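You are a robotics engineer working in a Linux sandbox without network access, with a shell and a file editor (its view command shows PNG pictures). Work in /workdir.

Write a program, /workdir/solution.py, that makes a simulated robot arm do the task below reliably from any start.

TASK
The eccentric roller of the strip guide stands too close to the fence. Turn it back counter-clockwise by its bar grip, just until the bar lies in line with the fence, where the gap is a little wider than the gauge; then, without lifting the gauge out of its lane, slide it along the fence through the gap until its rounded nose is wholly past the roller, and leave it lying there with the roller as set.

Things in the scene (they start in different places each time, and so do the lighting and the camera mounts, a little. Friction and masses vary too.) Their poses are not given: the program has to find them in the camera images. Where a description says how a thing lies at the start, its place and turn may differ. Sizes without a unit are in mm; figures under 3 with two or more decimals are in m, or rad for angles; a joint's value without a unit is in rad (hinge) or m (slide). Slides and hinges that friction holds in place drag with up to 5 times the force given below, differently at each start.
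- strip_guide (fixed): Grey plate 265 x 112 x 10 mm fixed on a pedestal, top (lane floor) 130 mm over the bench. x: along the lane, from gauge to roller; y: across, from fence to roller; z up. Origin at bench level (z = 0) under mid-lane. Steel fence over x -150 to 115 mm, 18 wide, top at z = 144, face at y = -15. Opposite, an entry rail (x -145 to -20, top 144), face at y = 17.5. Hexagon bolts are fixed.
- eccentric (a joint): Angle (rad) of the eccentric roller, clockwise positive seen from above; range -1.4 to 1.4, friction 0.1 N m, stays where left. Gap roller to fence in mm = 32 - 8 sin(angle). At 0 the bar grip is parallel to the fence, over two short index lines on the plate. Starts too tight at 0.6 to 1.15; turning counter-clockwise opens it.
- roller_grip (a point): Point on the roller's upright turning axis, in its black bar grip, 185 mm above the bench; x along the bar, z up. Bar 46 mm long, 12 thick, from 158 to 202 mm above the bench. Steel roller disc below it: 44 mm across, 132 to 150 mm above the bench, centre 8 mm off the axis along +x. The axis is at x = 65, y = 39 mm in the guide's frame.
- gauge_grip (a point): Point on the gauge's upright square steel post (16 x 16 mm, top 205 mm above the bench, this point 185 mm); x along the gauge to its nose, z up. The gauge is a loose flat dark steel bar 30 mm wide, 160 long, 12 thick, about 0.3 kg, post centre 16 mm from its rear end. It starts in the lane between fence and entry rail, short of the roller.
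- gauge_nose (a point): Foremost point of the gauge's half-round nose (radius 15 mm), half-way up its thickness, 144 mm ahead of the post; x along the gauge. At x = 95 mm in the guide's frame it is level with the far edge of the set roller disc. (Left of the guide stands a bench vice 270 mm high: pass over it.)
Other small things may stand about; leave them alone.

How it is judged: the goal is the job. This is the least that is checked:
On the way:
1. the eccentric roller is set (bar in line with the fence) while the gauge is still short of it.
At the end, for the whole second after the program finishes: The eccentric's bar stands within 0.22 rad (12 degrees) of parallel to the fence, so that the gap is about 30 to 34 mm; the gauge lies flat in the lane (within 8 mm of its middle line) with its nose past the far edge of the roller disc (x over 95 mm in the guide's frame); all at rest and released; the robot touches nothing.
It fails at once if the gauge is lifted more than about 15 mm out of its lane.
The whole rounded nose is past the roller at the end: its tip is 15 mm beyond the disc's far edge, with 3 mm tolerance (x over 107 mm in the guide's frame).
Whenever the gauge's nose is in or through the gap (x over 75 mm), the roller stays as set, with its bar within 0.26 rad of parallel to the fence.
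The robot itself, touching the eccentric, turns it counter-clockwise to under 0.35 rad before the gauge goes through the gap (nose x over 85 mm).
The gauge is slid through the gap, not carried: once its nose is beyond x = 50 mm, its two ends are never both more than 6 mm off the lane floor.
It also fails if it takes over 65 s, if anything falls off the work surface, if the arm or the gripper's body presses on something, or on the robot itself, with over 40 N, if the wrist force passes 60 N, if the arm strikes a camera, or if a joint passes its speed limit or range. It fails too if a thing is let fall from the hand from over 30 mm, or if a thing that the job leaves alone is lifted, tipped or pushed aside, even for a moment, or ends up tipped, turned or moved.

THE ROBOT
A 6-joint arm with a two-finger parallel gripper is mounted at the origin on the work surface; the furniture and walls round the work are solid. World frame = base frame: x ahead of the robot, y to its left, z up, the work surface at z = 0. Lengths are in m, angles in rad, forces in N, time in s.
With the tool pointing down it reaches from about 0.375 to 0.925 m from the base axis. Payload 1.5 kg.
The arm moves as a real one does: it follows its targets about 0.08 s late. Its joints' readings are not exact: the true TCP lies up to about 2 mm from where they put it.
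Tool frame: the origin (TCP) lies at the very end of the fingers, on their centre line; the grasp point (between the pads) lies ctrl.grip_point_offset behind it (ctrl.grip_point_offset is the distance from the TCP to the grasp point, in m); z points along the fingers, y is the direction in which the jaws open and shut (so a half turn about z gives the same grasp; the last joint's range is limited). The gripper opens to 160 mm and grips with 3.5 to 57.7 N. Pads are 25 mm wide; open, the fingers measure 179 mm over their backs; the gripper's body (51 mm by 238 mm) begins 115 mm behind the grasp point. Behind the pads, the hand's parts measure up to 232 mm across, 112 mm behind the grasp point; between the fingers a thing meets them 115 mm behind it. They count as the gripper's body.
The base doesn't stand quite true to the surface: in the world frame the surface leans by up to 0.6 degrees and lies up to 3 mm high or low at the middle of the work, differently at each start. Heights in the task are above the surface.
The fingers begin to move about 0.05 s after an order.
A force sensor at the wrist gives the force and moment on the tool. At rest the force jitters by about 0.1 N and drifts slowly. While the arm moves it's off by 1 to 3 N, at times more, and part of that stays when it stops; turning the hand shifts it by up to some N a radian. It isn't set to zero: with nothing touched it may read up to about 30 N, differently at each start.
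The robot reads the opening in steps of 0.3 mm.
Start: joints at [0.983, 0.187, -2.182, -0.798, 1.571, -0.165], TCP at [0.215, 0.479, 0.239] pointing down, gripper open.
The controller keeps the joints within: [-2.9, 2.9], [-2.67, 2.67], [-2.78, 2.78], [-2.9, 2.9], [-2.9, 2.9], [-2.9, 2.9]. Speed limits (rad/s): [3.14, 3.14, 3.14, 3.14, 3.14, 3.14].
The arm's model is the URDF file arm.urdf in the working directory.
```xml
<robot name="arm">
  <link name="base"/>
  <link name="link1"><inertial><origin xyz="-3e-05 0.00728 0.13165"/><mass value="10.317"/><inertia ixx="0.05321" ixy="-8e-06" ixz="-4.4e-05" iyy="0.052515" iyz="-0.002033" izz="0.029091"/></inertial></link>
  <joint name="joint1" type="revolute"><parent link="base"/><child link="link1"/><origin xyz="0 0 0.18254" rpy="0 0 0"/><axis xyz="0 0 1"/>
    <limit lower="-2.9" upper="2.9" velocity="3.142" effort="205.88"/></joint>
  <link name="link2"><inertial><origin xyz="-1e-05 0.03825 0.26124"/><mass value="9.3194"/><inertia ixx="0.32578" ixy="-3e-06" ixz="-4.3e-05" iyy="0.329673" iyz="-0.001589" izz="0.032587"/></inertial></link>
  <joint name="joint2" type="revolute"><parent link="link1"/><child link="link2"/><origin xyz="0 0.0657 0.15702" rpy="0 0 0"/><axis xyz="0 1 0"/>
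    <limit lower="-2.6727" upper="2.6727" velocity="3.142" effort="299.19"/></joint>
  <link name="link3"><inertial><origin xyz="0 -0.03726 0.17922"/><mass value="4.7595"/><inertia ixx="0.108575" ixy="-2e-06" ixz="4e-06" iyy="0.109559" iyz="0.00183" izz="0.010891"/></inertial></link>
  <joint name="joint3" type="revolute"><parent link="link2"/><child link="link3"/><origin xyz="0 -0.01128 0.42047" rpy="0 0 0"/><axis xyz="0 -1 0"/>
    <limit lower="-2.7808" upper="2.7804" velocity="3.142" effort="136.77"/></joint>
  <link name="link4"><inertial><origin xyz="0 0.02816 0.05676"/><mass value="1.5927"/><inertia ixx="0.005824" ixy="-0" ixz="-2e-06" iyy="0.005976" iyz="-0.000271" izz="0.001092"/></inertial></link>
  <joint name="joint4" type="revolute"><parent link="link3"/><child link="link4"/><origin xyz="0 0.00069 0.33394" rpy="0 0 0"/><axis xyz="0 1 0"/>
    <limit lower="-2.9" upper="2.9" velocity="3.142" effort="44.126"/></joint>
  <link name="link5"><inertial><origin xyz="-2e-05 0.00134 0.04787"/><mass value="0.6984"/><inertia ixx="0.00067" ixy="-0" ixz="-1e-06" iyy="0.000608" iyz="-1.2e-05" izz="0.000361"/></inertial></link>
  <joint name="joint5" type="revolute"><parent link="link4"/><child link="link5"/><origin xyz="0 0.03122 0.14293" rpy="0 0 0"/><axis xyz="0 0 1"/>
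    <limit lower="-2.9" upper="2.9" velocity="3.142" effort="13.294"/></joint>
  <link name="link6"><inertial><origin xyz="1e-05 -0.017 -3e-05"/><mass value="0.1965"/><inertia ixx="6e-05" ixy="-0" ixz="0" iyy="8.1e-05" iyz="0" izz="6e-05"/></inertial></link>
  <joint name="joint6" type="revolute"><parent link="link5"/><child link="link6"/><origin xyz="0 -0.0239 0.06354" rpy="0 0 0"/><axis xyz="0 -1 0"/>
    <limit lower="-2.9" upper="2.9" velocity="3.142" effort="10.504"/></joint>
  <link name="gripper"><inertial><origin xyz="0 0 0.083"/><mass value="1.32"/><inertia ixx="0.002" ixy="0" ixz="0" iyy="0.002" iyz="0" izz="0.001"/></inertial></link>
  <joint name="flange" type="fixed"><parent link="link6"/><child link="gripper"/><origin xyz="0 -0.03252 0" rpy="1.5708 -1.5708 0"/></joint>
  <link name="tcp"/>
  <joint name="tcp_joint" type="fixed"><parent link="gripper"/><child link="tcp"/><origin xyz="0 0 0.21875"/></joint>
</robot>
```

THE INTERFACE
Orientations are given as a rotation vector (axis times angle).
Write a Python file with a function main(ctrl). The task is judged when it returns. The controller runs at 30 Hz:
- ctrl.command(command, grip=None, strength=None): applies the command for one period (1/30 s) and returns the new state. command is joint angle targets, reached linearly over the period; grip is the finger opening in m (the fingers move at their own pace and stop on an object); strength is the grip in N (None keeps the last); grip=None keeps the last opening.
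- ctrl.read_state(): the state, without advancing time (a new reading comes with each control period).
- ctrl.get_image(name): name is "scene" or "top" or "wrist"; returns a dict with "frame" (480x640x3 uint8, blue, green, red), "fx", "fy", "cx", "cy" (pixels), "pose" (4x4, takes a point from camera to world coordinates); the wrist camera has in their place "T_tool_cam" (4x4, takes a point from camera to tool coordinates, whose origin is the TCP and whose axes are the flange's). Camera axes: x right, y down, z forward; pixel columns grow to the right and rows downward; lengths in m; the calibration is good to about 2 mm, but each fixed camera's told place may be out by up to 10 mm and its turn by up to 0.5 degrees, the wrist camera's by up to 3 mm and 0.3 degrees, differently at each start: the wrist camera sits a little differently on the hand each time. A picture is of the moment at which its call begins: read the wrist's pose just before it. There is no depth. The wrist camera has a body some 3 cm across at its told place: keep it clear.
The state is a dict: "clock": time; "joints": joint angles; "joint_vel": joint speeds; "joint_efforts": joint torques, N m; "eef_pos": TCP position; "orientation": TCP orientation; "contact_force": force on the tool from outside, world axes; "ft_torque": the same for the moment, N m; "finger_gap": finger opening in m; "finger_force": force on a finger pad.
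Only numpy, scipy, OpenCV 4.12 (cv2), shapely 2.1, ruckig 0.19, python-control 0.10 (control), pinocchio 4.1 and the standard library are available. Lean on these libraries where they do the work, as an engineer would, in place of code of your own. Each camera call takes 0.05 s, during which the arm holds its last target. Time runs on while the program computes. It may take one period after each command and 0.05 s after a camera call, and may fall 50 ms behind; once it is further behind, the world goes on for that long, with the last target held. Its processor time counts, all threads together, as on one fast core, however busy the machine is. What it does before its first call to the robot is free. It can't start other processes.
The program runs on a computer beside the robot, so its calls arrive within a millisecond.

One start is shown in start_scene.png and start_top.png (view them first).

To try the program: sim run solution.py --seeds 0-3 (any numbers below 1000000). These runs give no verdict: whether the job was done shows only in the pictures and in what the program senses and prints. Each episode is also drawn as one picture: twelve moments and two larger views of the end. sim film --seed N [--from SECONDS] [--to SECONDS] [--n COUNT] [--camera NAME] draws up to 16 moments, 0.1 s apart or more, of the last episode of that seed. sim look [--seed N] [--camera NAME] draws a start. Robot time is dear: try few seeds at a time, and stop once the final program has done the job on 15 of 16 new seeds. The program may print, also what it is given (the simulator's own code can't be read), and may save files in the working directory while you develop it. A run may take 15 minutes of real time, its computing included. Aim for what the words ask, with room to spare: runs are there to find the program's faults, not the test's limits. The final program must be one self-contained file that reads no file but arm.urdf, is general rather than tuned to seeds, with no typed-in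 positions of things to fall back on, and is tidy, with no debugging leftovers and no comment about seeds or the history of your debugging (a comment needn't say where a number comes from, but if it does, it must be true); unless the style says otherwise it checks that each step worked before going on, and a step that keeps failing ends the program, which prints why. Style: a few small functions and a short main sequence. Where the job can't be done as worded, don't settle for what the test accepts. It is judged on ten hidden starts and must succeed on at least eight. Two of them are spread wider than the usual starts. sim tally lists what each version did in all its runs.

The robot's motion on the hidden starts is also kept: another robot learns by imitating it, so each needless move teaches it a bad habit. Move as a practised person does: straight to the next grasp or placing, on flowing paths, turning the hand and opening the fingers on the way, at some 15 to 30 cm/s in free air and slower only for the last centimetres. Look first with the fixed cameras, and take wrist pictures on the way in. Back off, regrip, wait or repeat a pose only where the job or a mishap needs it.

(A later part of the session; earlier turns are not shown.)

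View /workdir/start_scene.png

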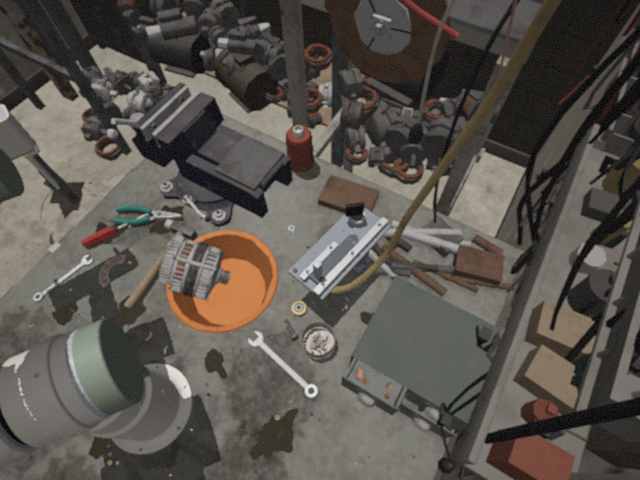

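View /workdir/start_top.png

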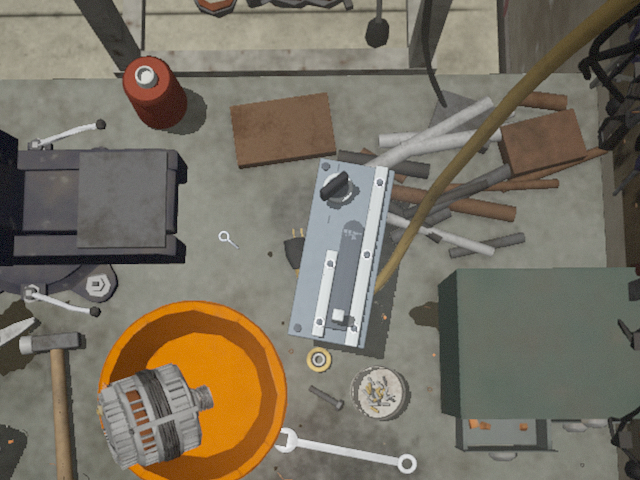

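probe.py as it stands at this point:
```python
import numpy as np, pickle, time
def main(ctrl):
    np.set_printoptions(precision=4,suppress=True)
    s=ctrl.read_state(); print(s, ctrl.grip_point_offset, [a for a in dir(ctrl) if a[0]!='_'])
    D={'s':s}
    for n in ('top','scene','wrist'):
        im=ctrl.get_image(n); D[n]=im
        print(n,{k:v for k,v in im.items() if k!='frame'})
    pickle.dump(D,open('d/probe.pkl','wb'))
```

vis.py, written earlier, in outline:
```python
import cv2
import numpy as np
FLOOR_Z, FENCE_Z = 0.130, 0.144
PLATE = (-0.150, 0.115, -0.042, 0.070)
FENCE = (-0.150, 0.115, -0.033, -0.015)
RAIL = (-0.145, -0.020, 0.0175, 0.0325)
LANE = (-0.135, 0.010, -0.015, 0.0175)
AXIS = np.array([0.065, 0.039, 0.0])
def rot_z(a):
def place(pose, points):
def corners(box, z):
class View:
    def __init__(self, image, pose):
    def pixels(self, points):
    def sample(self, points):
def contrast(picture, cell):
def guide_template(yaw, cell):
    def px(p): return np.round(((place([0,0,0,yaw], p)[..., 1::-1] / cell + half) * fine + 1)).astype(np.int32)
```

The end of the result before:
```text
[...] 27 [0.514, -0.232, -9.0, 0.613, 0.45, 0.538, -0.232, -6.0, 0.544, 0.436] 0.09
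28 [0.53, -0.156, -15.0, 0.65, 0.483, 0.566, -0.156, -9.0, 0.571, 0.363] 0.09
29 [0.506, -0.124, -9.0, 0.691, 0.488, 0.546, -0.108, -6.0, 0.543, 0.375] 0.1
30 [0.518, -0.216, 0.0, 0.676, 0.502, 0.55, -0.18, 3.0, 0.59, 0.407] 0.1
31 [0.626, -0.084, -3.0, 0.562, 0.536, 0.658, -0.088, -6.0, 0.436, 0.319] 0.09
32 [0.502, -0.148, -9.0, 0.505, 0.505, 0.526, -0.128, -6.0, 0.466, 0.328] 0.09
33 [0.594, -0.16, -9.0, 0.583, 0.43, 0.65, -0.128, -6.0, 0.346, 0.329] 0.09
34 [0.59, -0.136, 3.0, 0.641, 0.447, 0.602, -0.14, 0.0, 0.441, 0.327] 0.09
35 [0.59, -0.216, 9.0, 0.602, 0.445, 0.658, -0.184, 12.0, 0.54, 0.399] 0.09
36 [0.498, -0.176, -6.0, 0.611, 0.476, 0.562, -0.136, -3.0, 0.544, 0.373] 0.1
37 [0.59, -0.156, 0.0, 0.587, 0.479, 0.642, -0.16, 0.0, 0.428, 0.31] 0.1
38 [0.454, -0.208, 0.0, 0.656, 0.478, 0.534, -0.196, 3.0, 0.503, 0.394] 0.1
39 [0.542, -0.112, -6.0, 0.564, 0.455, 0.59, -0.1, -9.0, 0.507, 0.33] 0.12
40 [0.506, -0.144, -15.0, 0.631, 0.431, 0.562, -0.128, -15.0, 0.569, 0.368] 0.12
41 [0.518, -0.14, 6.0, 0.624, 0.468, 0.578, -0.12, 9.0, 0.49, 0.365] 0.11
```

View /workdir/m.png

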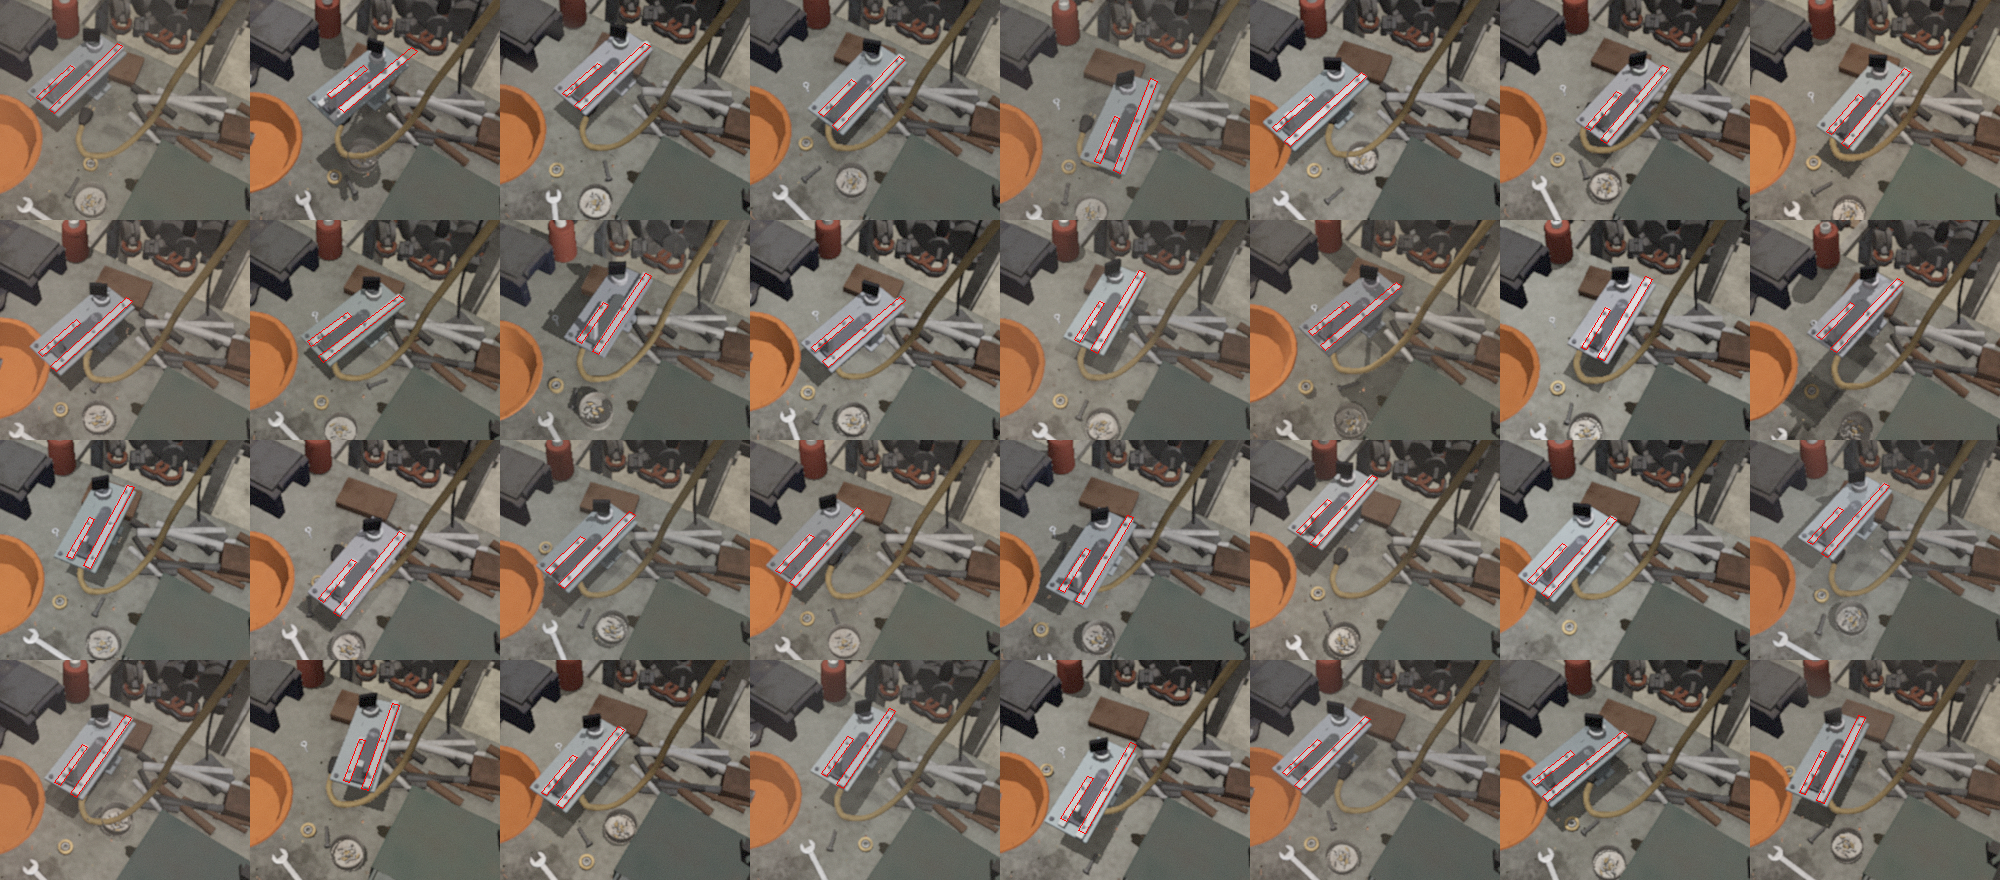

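```bash
cd /workdir; cat > arm.py <<'E'
import pinocchio as pin
from ruckig import InputParameter, OutputParameter, Result, Ruckig
from scipy.ndimage import maximum_filter
DT = 1/30
DOWN = np.diag([1.0, -1.0, -1.0])
class Arm:
    def __init__(self, ctrl, model):
        self.ctrl, self.model, self.data = ctrl, model, model.createData()
        self.tcp = model.getFrameId("tcp")
        self.state = ctrl.read_state()
        self.q = np.array(self.state["joints"])
        hand = self.forward(self.q)
        yaw = np.arctan2(hand[1, 0], hand[0, 0])
        self.lean = pin.log3(hand[:3, :3] @ (rot_z(yaw) @ DOWN).T)
        self.otg, self.plan, self.out = Ruckig(4, DT), InputParameter(4), OutputParameter(4)
        self.plan.current_position = [*hand[:3, 3], yaw]
        self.plan.max_acceleration = [0.7, 0.7, 0.7, 4]
        self.plan.max_jerk = [4, 4, 4, 25]
        self.grip=None
    def forward(self, q):
        pin.framesForwardKinematics(self.model, self.data, q)
        return self.data.oMf[self.tcp].homogeneous
    def send(self, pose):
        self.lean *= 0.9
        turn = pin.exp3(self.lean) @ rot_z(pose[3]) @ DOWN
        for _ in range(3):
            hand = self.forward(self.q)
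            error = np.r_[pose[:3] - hand[:3, 3], pin.log3(turn @ hand[:3, :3].T)]
            J = pin.computeFrameJacobian(self.model, self.data, self.q, self.tcp, pin.LOCAL_WORLD_ALIGNED)
            self.q = self.q + np.linalg.solve(J, error)
        self.state = self.ctrl.command(self.q, grip=self.grip)
    def move(self, goal, speed, blend=0):
        self.plan.target_position = list(goal)
        self.plan.max_velocity = [speed]*3+[1.2]
        while True:
            r = self.otg.update(self.plan, self.out); self.out.pass_to_input(self.plan)
            p = np.array(self.out.new_position); self.send(p)
            if r == Result.Finished or np.linalg.norm(p[:3]-goal[:3])<blend: return
import pickle,os
from scipy.spatial.transform import Rotation
def main(ctrl):
    np.set_printoptions(precision=4,suppress=True)
    arm=Arm(ctrl,pin.buildModelFromUrdf('arm.urdf'))
    cell=.004; xs=np.arange(.35,.9,cell); ys=np.arange(-.4,.3,cell); yaws=np.radians(np.arange(-60,61,3))
    D={'w':[]};S=0
    for n in('top','scene'):
        im=D[n]=ctrl.get_image(n); sc=match_guide(View(im,im['pose']),xs,ys,yaws,cell)
        k,i,j=np.unravel_index(sc.argmax(),sc.shape);print(n,xs[i],ys[j],yaws[k],sc.max())
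        if n=='top':g=np.array([xs[i],ys[j],0,yaws[k]])
    D['g']=g
    def snap():
        s=ctrl.read_state();im=ctrl.get_image('wrist');T=np.eye(4);T[:3,:3]=Rotation.from_rotvec(s['orientation']).as_matrix();T[:3,3]=s['eef_pos']
        im['hand']=T;im['pose']=T@im['T_tool_cam'];im['s']=s;D['w'].append(im)
        print(s['clock'],s['eef_pos'],np.array(arm.plan.current_position),s['contact_force'],arm.forward(s['joints'])[:3,3]-s['eef_pos'])
    a=place(g,AXIS);h=np.r_[a[:2],.29,g[3]-.87]
    p=np.array(arm.plan.current_position);arm.grip=.06
    arm.move(h+[0,0,.04,0],.25,.12);snap()
    arm.move(h,.25,.04);snap()
    arm.move(h,.25)
    for _ in range(8):arm.send(h)
    snap()
    arm.move(h-[0,0,.06,0],.1);snap()
    h=np.r_[place(g,[0,.02,.24]),g[3]];arm.move(h,.2);snap()
    h=np.r_[place(g,[-.12,.0,.24]),g[3]];arm.move(h,.2);snap()
    pickle.dump(D,open(f'd/w{int(g[0]*1000)}_{int(-g[1]*1000)}.pkl','wb'))
E
cat vis.py arm.py > probe.py; sim run probe.py --seeds 11,20,23; python3 -c "
import cv2,numpy as np,pickle,glob
F=sorted(glob.glob('d/w*.pkl'));print(F)
R=[pickle.load(open(f,'rb'))['w'] for f in F]
cv2.imwrite('m.png',np.vstack([np.hstack([w[k]['frame'] for w in R]) for k in (0,2,3,5)]))"
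```

View /workdir/m.png

```text
seed 11: ran (8.23 s)
  peaks (forces smoothed over 0.04 s; joint_speed as a share of its limit): {'wrist_N': 5.89, 'joint_speed': 0.4}
  printed:
    top 0.6100000000000002 -0.1639999999999998 -0.2617993877991494 0.6481017
    scene 0.6140000000000002 -0.16799999999999982 -0.2617993877991494 0.5785321
    2.5 [ 0.5963 -0.0406  0.3085] [ 0.6128 -0.0596  0.3126 -0.774 ] [-7.8613  4.9482 -4.6697] [ 0.  0. -0.]
    2.85 [ 0.6482 -0.1108  0.313 ] [ 0.6601 -0.1226  0.3075 -1.0032] [-7.247   4.9668 -3.3335] [ 0.  0. -0.]
    3.5333 [ 0.6823 -0.1433  0.2901] [ 0.6829 -0.1432  0.29   -1.1318] [-7.4191  5.8731 -5.4134] [ 0.  0. -0.]
    4.5167 [ 0.682  -0.1429  0.2284] [ 0.6829 -0.1432  0.23   -1.1318] [-7.6492  5.7244 -6.2885] [ 0.  0. -0.]
    5.7667 [ 0.6158 -0.1436  0.2415] [ 0.6152 -0.1447  0.24   -0.2618] [-8.2344  4.8244 -5.435 ] [ 0.  0. -0.]
    6.8833 [ 0.4945 -0.1333  0.2413] [ 0.4941 -0.1329  0.24   -0.2618] [-8.0369  5.3905 -5.3151] [ 0.  0. -0.]
seed 20: ran (8.3 s)
  peaks (forces smoothed over 0.04 s; joint_speed as a share of its limit): {'wrist_N': 5.78, 'joint_speed': 0.4}
  printed:
    top 0.6260000000000002 -0.20399999999999985 0.0 0.706335
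    scene 0.6260000000000002 -0.19999999999999984 0.0 0.5987339
    2.5667 [ 0.601  -0.0545  0.3083] [ 0.6163 -0.0732  0.3122 -0.5321] [12.0634 -3.2102  1.9881] [ 0.  0. -0.]
    2.9167 [ 0.6549 -0.1268  0.3124] [ 0.6681 -0.1416  0.3068 -0.7472] [13.3199 -2.9412  3.9093] [ 0.  0. -0.]
    3.6 [ 0.6905 -0.1653  0.2902] [ 0.691 -0.165  0.29  -0.87 ] [12.3006 -3.9508  2.1488] [ 0.  0. -0.]
    4.5833 [ 0.6901 -0.1647  0.2283] [ 0.691 -0.165  0.23  -0.87 ] [12.3018 -3.7043  1.1688] [ 0.  0. -0.]
    5.8333 [ 0.6267 -0.1832  0.2414] [ 0.626 -0.184  0.24   0.   ] [11.3941 -2.8686  2.107 ] [ 0.  0. -0.]
    6.95 [ 0.5063 -0.2042  0.2411] [ 0.506 -0.204  0.24   0.   ] [11.4111 -3.2119  2.2212] [ 0.  0. -0.]
seed 23: ran (8.3 s)
  peaks (forces smoothed over 0.04 s; joint_speed as a share of its limit): {'wrist_N': 5.83, 'joint_speed': 0.4}
  printed:
    top 0.5820000000000002 -0.17999999999999983 -0.20943951023931956 0.7461264
    scene 0.5780000000000002 -0.17199999999999982 -0.20943951023931956 0.6092598
    2.5333 [ 0.5693 -0.0455  0.31  ] [ 0.5835 -0.0644  0.3126 -0.7106] [-13.873    6.3336  -2.1801] [ 0.  0. -0.]
    2.8833 [ 0.6189 -0.1168  0.3141] [ 0.6311 -0.1317  0.307  -0.9498] [-14.0255   5.3527   0.4914] [0. 0. 0.]
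    3.5667 [ 0.6532 -0.1554  0.2902] [ 0.6537 -0.1554  0.29   -1.0794] [-15.0257   6.3629  -1.3081] [ 0.  0. -0.]
    4.55 [ 0.6528 -0.1551  0.2284] [ 0.6537 -0.1554  0.23   -1.0794] [-14.8216   6.281   -2.1024] [ 0.  0. -0.]
    5.8 [ 0.5868 -0.1594  0.2414] [ 0.5862 -0.1604  0.24   -0.2094] [-14.0301   6.3446  -1.3074] [ 0.  0. -0.]
    6.95 [ 0.465  -0.1553  0.2411] [ 0.4646 -0.1551  0.24   -0.2094] [-13.3502   6.1185  -1.4279] [ 0.  0. -0.]
seed 11 drawn, picture: /workdir/pics/film_4_11.png
seed 20 drawn, picture: /workdir/pics/film_4_20.png
seed 23 drawn, picture: /workdir/pics/film_4_23.png
3 run
['d/w582_179.pkl', 'd/w610_163.pkl', 'd/w626_203.pkl']
```

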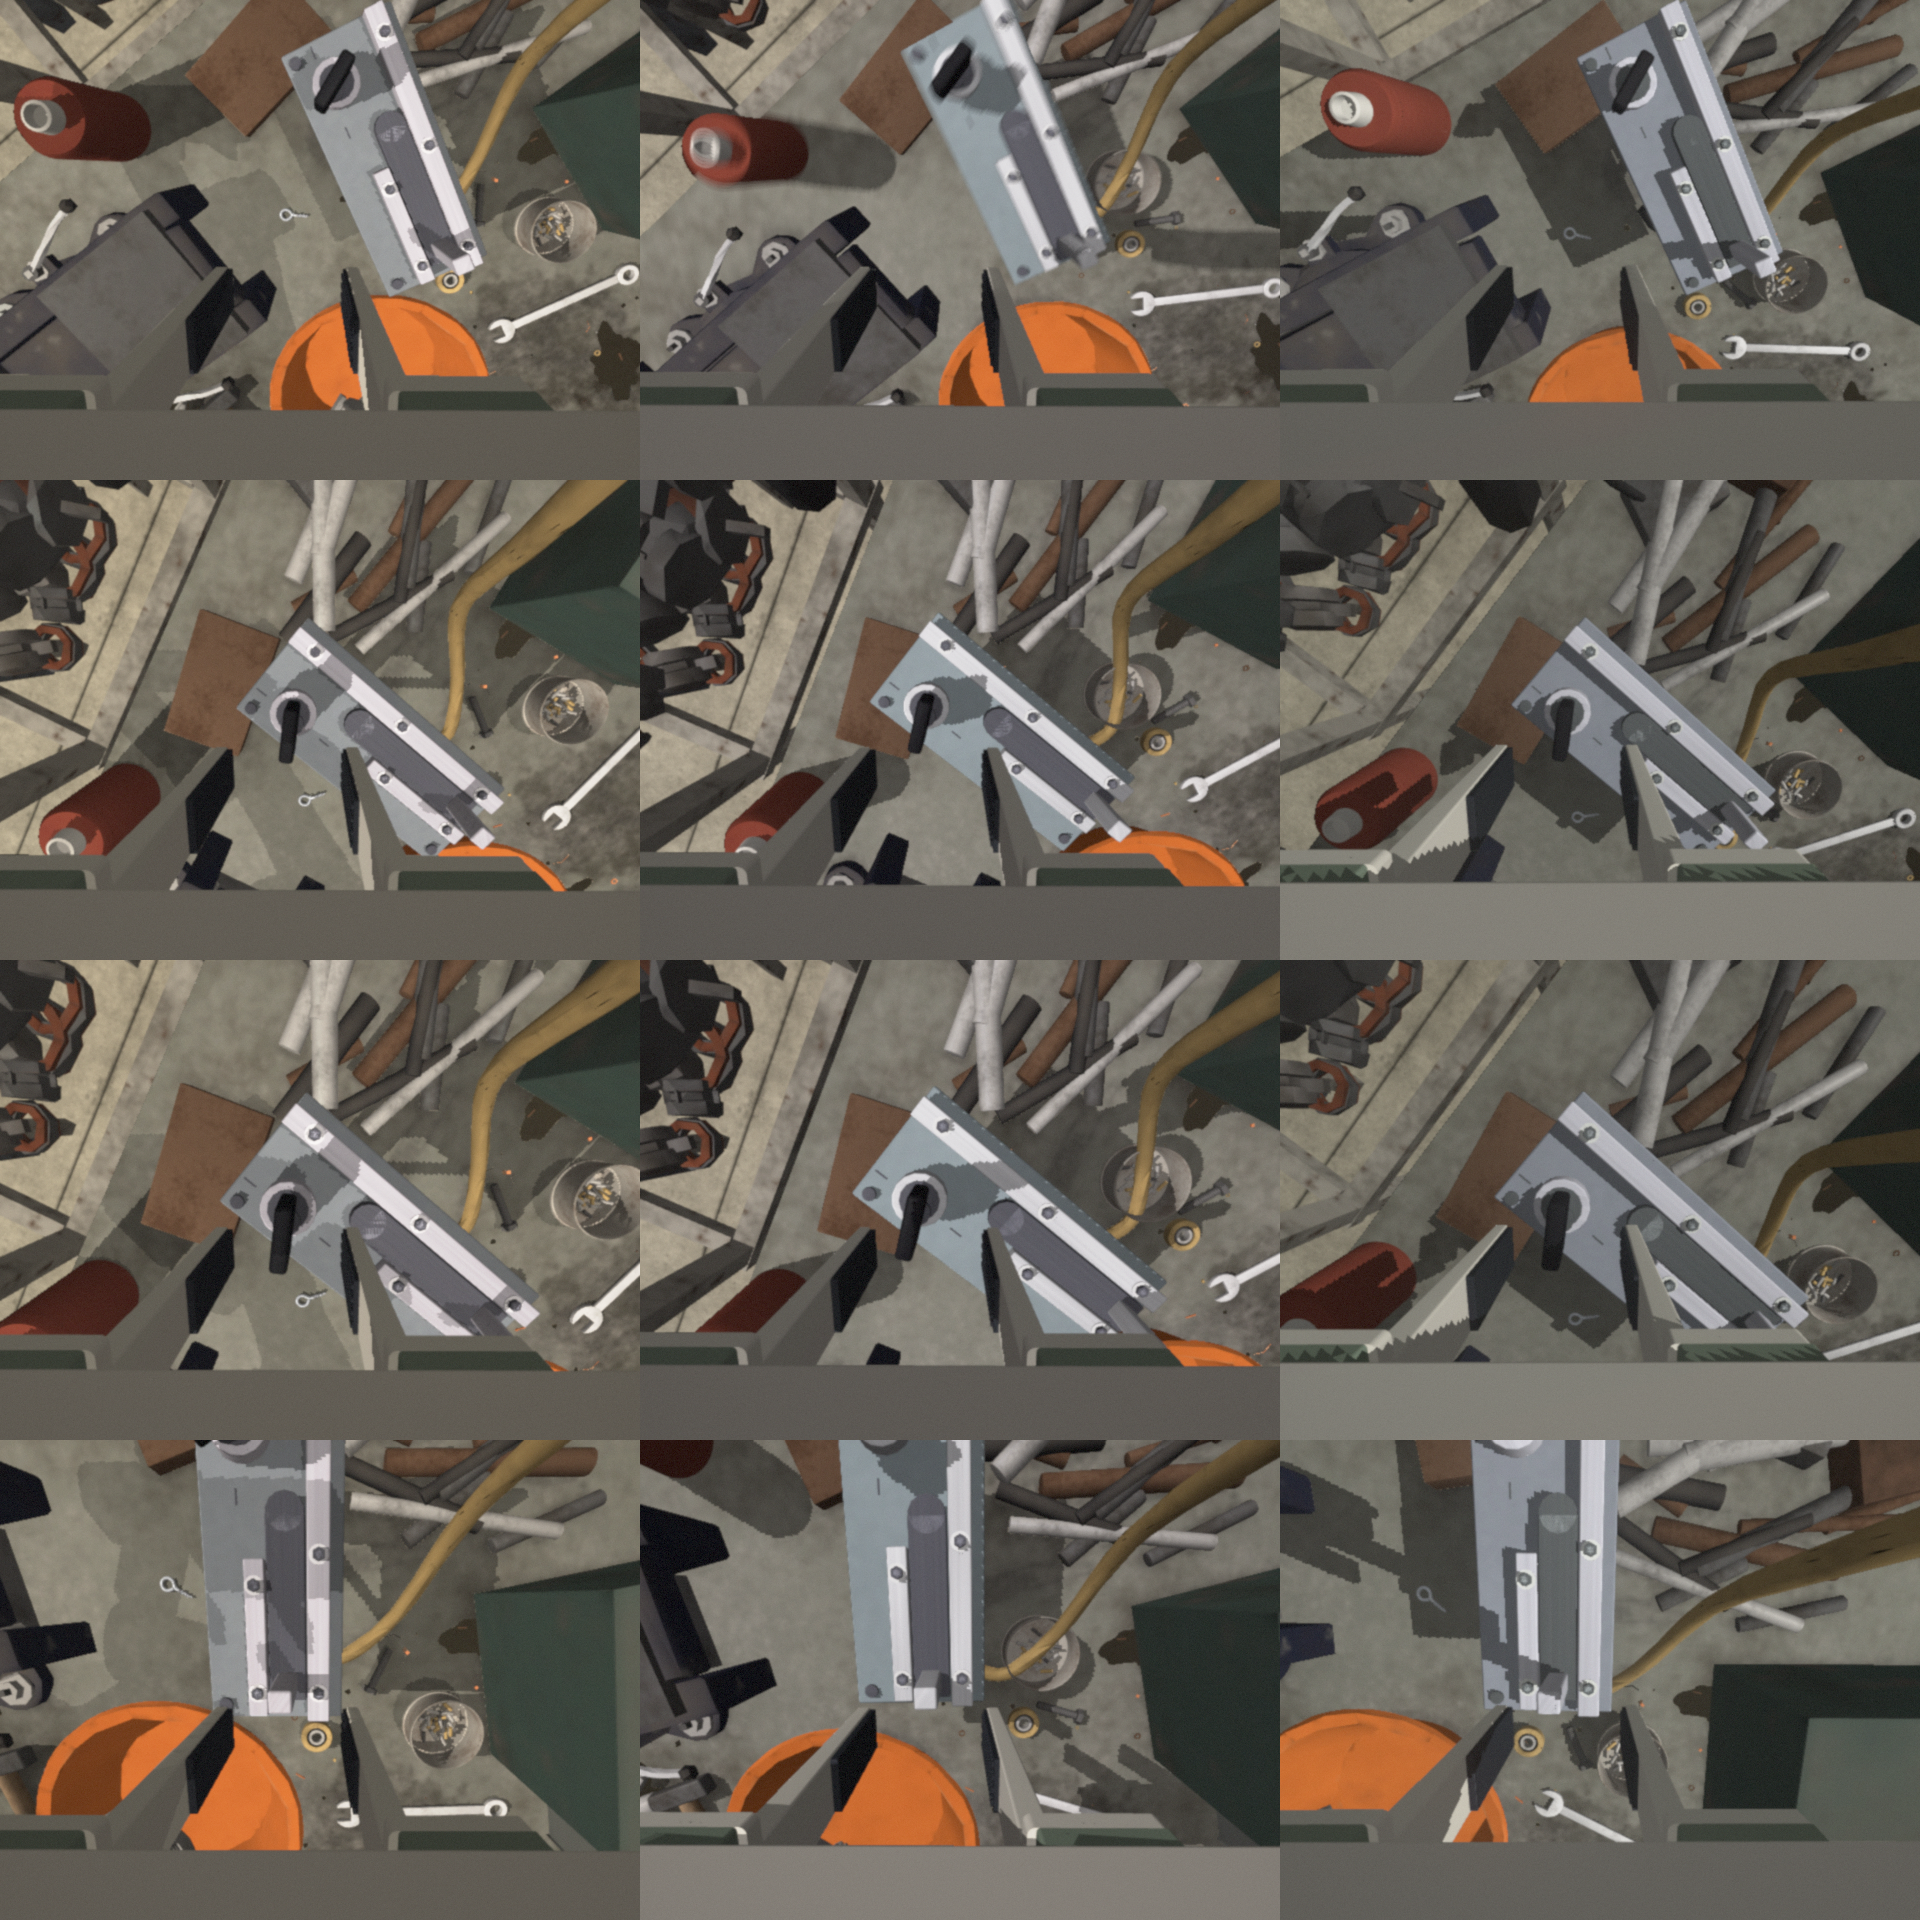

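```bash
cd /workdir; cat >> vis.py <<'E'

def outline(box, z, step=0.004, margin=0.002):
    c = corners(box, z); P=[];N=[]
    for a, b in zip(c, np.roll(c, -1, 0)):
        L=np.linalg.norm(b-a); d=(b-a)/L
        s=np.linspace(margin, L-margin, max(int(L/step),6))
        P.append(a+s[:,None]*d); N.append(np.tile([d[1],-d[0],0],(len(s),1)))
    return np.vstack(P), np.vstack(N)
EP,EN=map(np.vstack,zip(outline(FENCE,FENCE_Z),outline(RAIL,FENCE_Z),outline(PLATE,FLOOR_Z)))
def fit(view,g,zs=.003):
    g=g.copy()
    for reach in (.005,.003,.002,.002):
        o=np.arange(-reach,reach+1e-6,.00025)
        P=place(g,EP);N=EN@rot_z(g[3]).T
        L=P[:,None]+o[None,:,None]*N[:,None]
        s=view.sample(L-.0007*N[:,None])-view.sample(L+.0007*N[:,None])
        d=o[s.argmax(1)]; w=np.clip(s.max(1)/.1,0,1)*(abs(d)<reach-1e-4)
        ray=P-view.pose[:3,3]; r=P-g[:3]
        J=np.c_[N[:,:2],-(N*ray).sum(1)/ray[:,2],r[:,0]*N[:,1]-r[:,1]*N[:,0]]
        x=np.zeros(4)
        for _ in range(6):
            W=w/(1+((d-J@x)/(reach/4))**2)
            pr=np.diag([0,0,(.002/zs)**2,0])
            x=np.linalg.solve(J.T*W@J+pr,J.T*W@d-pr@g)
        g+=x
    return g,np.mean((abs(d-J@x)<.0008)&(w>.3))
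E
cat > t2.py <<'E'
from vis import *
import pickle,glob
np.set_printoptions(precision=4,suppress=True)
O=[]
for f in sorted(glob.glob('d/w*.pkl')):
    D=pickle.load(open(f,'rb'));print(D['g'],D['w'][0]['T_tool_cam'][:3,3])
    for k,im in enumerate(D['w']):
        v=View(im,im['pose']);g=D['g'];c=.003;o=np.arange(-12,13)*c;yw=g[3]+np.radians(np.arange(-4,5,2))
        sc=match_guide(v,g[0]+o,g[1]+o,yw,c);a,i,j=np.unravel_index(sc.argmax(),sc.shape)
        g0=np.array([g[0]+o[i],g[1]+o[j],0,yw[a]]);g,q=fit(v,g0);print(k,g0,round(sc.max(),2),g,round(q,2),place(g,AXIS))
        if k in(2,4):
            G=np.stack(np.meshgrid(np.arange(-.17,.13,.0003),np.arange(.09,-.06,-.0003),[.144 if k==4 else .13]),-1)[:,:,0]
            I=cv2.remap(im['frame'],v.pixels(place(g,G)).astype('f4'),None,cv2.INTER_CUBIC)
            for p in EP:
                if (p[2]>.14)==(k==4):cv2.circle(I,(round((p[0]+.17)/.0003),round((.09-p[1])/.0003)),1,(0,0,255),-1)
            O.append(I)
cv2.imwrite('m.png',np.vstack([np.hstack(O[k:k+2]) for k in(0,2,4)]))
# cord
D=pickle.load(open('d/probe.pkl','rb'));D2=pickle.load(open('d/w610_163.pkl','rb'))
G=np.stack(np.meshgrid(np.arange(.45,.9,.004),np.arange(-.6,-.2,.004),np.arange(0,.8,.02)),-1).reshape(-1,3);ok=np.ones(len(G),bool)
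for im in (D['top'],D['scene']):
    h=cv2.cvtColor(im['frame'],cv2.COLOR_BGR2HSV);m=cv2.inRange(h,(17,90,40),(28,255,255))>0
    u=View(im,im['pose']).pixels(G).round().astype(int);ins=(u>=0).all(1)&(u<[640,480]).all(1);u[~ins]=0;ok&=ins&m[u[:,1],u[:,0]]
for z in np.unique(G[ok,2]):print(np.median(G[ok&(G[:,2]==z)],0))
def tri(L):
    A=0;b=0
    for im,u in L:
        d=im['pose'][:3,:3]@[(u[0]-im['cx'])/im['fx'],(u[1]-im['cy'])/im['fy'],1];d/=np.linalg.norm(d);M=np.eye(3)-np.outer(d,d);A=A+M;b=b+M@im['pose'][:3,3]
    return np.linalg.solve(A,b)
D3=pickle.load(open('d/w626_203.pkl','rb'))
print('cabinet',tri([(D['top'],(436,239)),(D3['w'][5],(528,279))]))
print('bottle',tri([(D['top'],(122,47)),(D3['w'][0],(66,107))]))
E
python3 t2.py
```

View /workdir/m.png

```text
[ 0.582  -0.18    0.     -0.2094] [ 0.0703  0.0167 -0.1978]
0 [ 0.582  -0.174   0.     -0.2094] 0.76 [ 0.5824 -0.1732  0.0008 -0.2132] 0.5 [ 0.6542 -0.1488  0.0008]
1 [ 0.582  -0.171   0.     -0.2094] 0.68 [ 0.5837 -0.1719  0.0014 -0.2101] 0.6 [ 0.6554 -0.1474  0.0014]
2 [ 0.582  -0.171   0.     -0.2094] 0.66 [ 0.584  -0.1714  0.0019 -0.2101] 0.64 [ 0.6557 -0.1469  0.0019]
3 [ 0.582  -0.171   0.     -0.2094] 0.62 [ 0.5838 -0.1715  0.0019 -0.2098] 0.59 [ 0.6555 -0.1469  0.0019]
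4 [ 0.582  -0.171   0.     -0.2094] 0.57 [ 0.5839 -0.1727  0.002  -0.2105] 0.56 [ 0.6556 -0.1482  0.002 ]
5 [ 0.588  -0.174   0.     -0.2094] 0.63 [ 0.584  -0.1741  0.0018 -0.2103] 0.59 [ 0.6557 -0.1496  0.0018]
[ 0.61   -0.164   0.     -0.2618] [ 0.0703  0.0167 -0.1978]
0 [ 0.619  -0.161   0.     -0.2618] 0.76 [ 0.6218 -0.1627 -0.0057 -0.244 ] 0.28 [ 0.6943 -0.1405 -0.0057]
1 [ 0.622  -0.161   0.     -0.2618] 0.73 [ 0.6229 -0.1612 -0.0027 -0.2578] 0.5 [ 0.6957 -0.14   -0.0027]
2 [ 0.622  -0.158   0.     -0.2269] 0.63 [ 0.6219 -0.1587 -0.0009 -0.2457] 0.56 [ 0.6944 -0.1367 -0.0009]
3 [ 0.622  -0.158   0.     -0.2269] 0.58 [ 0.6217 -0.1588 -0.0015 -0.2469] 0.49 [ 0.6943 -0.1369 -0.0015]
4 [ 0.619  -0.161   0.     -0.2618] 0.56 [ 0.6214 -0.1607 -0.0017 -0.2464] 0.53 [ 0.6939 -0.1387 -0.0017]
5 [ 0.622  -0.161   0.     -0.2269] 0.67 [ 0.6244 -0.1628 -0.0016 -0.2462] 0.53 [ 0.697  -0.1409 -0.0016]
[ 0.626 -0.204  0.     0.   ] [ 0.0703  0.0167 -0.1978]
0 [ 0.626  -0.192   0.     -0.0349] 0.66 [ 0.6292 -0.1926 -0.0016 -0.0262] 0.55 [ 0.6952 -0.1553 -0.0016]
1 [ 0.629  -0.192   0.     -0.0349] 0.69 [ 0.6299 -0.192  -0.0016 -0.0232] 0.56 [ 0.6958 -0.1545 -0.0016]
2 [ 0.629  -0.192   0.     -0.0349] 0.66 [ 0.6302 -0.1918 -0.0015 -0.0217] 0.52 [ 0.696  -0.1542 -0.0015]
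3 [ 0.629  -0.192   0.     -0.0349] 0.57 [ 0.6299 -0.192  -0.0018 -0.0222] 0.51 [ 0.6957 -0.1545 -0.0018]
4 [ 0.629  -0.192   0.     -0.0349] 0.61 [ 0.6299 -0.1924 -0.0016 -0.0233] 0.53 [ 0.6958 -0.1549 -0.0016]
5 [ 0.632  -0.195   0.     -0.0349] 0.64 [ 0.6307 -0.1933 -0.0004 -0.0214] 0.46 [ 0.6965 -0.1557 -0.0004]
[ 0.482 -0.236  0.   ]
[ 0.486 -0.248  0.02 ]
[ 0.502 -0.266  0.04 ]
[ 0.53  -0.288  0.06 ]
[ 0.554 -0.298  0.08 ]
[ 0.574 -0.308  0.1  ]
[ 0.582 -0.312  0.12 ]
[ 0.586 -0.316  0.14 ]
[ 0.59 -0.32  0.16]
[ 0.594 -0.32   0.18 ]
[ 0.594 -0.324  0.2  ]
[ 0.598 -0.324  0.22 ]
[ 0.602 -0.328  0.24 ]
[ 0.602 -0.328  0.26 ]
[ 0.606 -0.332  0.28 ]
[ 0.606 -0.336  0.3  ]
[ 0.61 -0.34  0.32]
[ 0.614 -0.344  0.34 ]
[ 0.618 -0.348  0.36 ]
[ 0.622 -0.352  0.38 ]
[ 0.622 -0.356  0.4  ]
[ 0.626 -0.36   0.42 ]
[ 0.63 -0.36  0.44]
[ 0.634 -0.364  0.46 ]
[ 0.634 -0.368  0.48 ]
[ 0.642 -0.372  0.5  ]
[ 0.642 -0.376  0.52 ]
[ 0.646 -0.382  0.54 ]
[ 0.646 -0.384  0.56 ]
[ 0.648 -0.388  0.58 ]
[ 0.646 -0.392  0.6  ]
[ 0.65  -0.392  0.62 ]
[ 0.646 -0.396  0.64 ]
[ 0.642 -0.396  0.66 ]
[ 0.638 -0.396  0.68 ]
[ 0.6  -0.36  0.7 ]
[ 0.494 -0.402  0.72 ]
[ 0.492 -0.4    0.74 ]
[ 0.47  -0.404  0.76 ]
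[ 0.47  -0.408  0.78 ]
cabinet [ 0.4978 -0.3517  0.2148]
bottle [0.8071 0.0953 0.1214]
```

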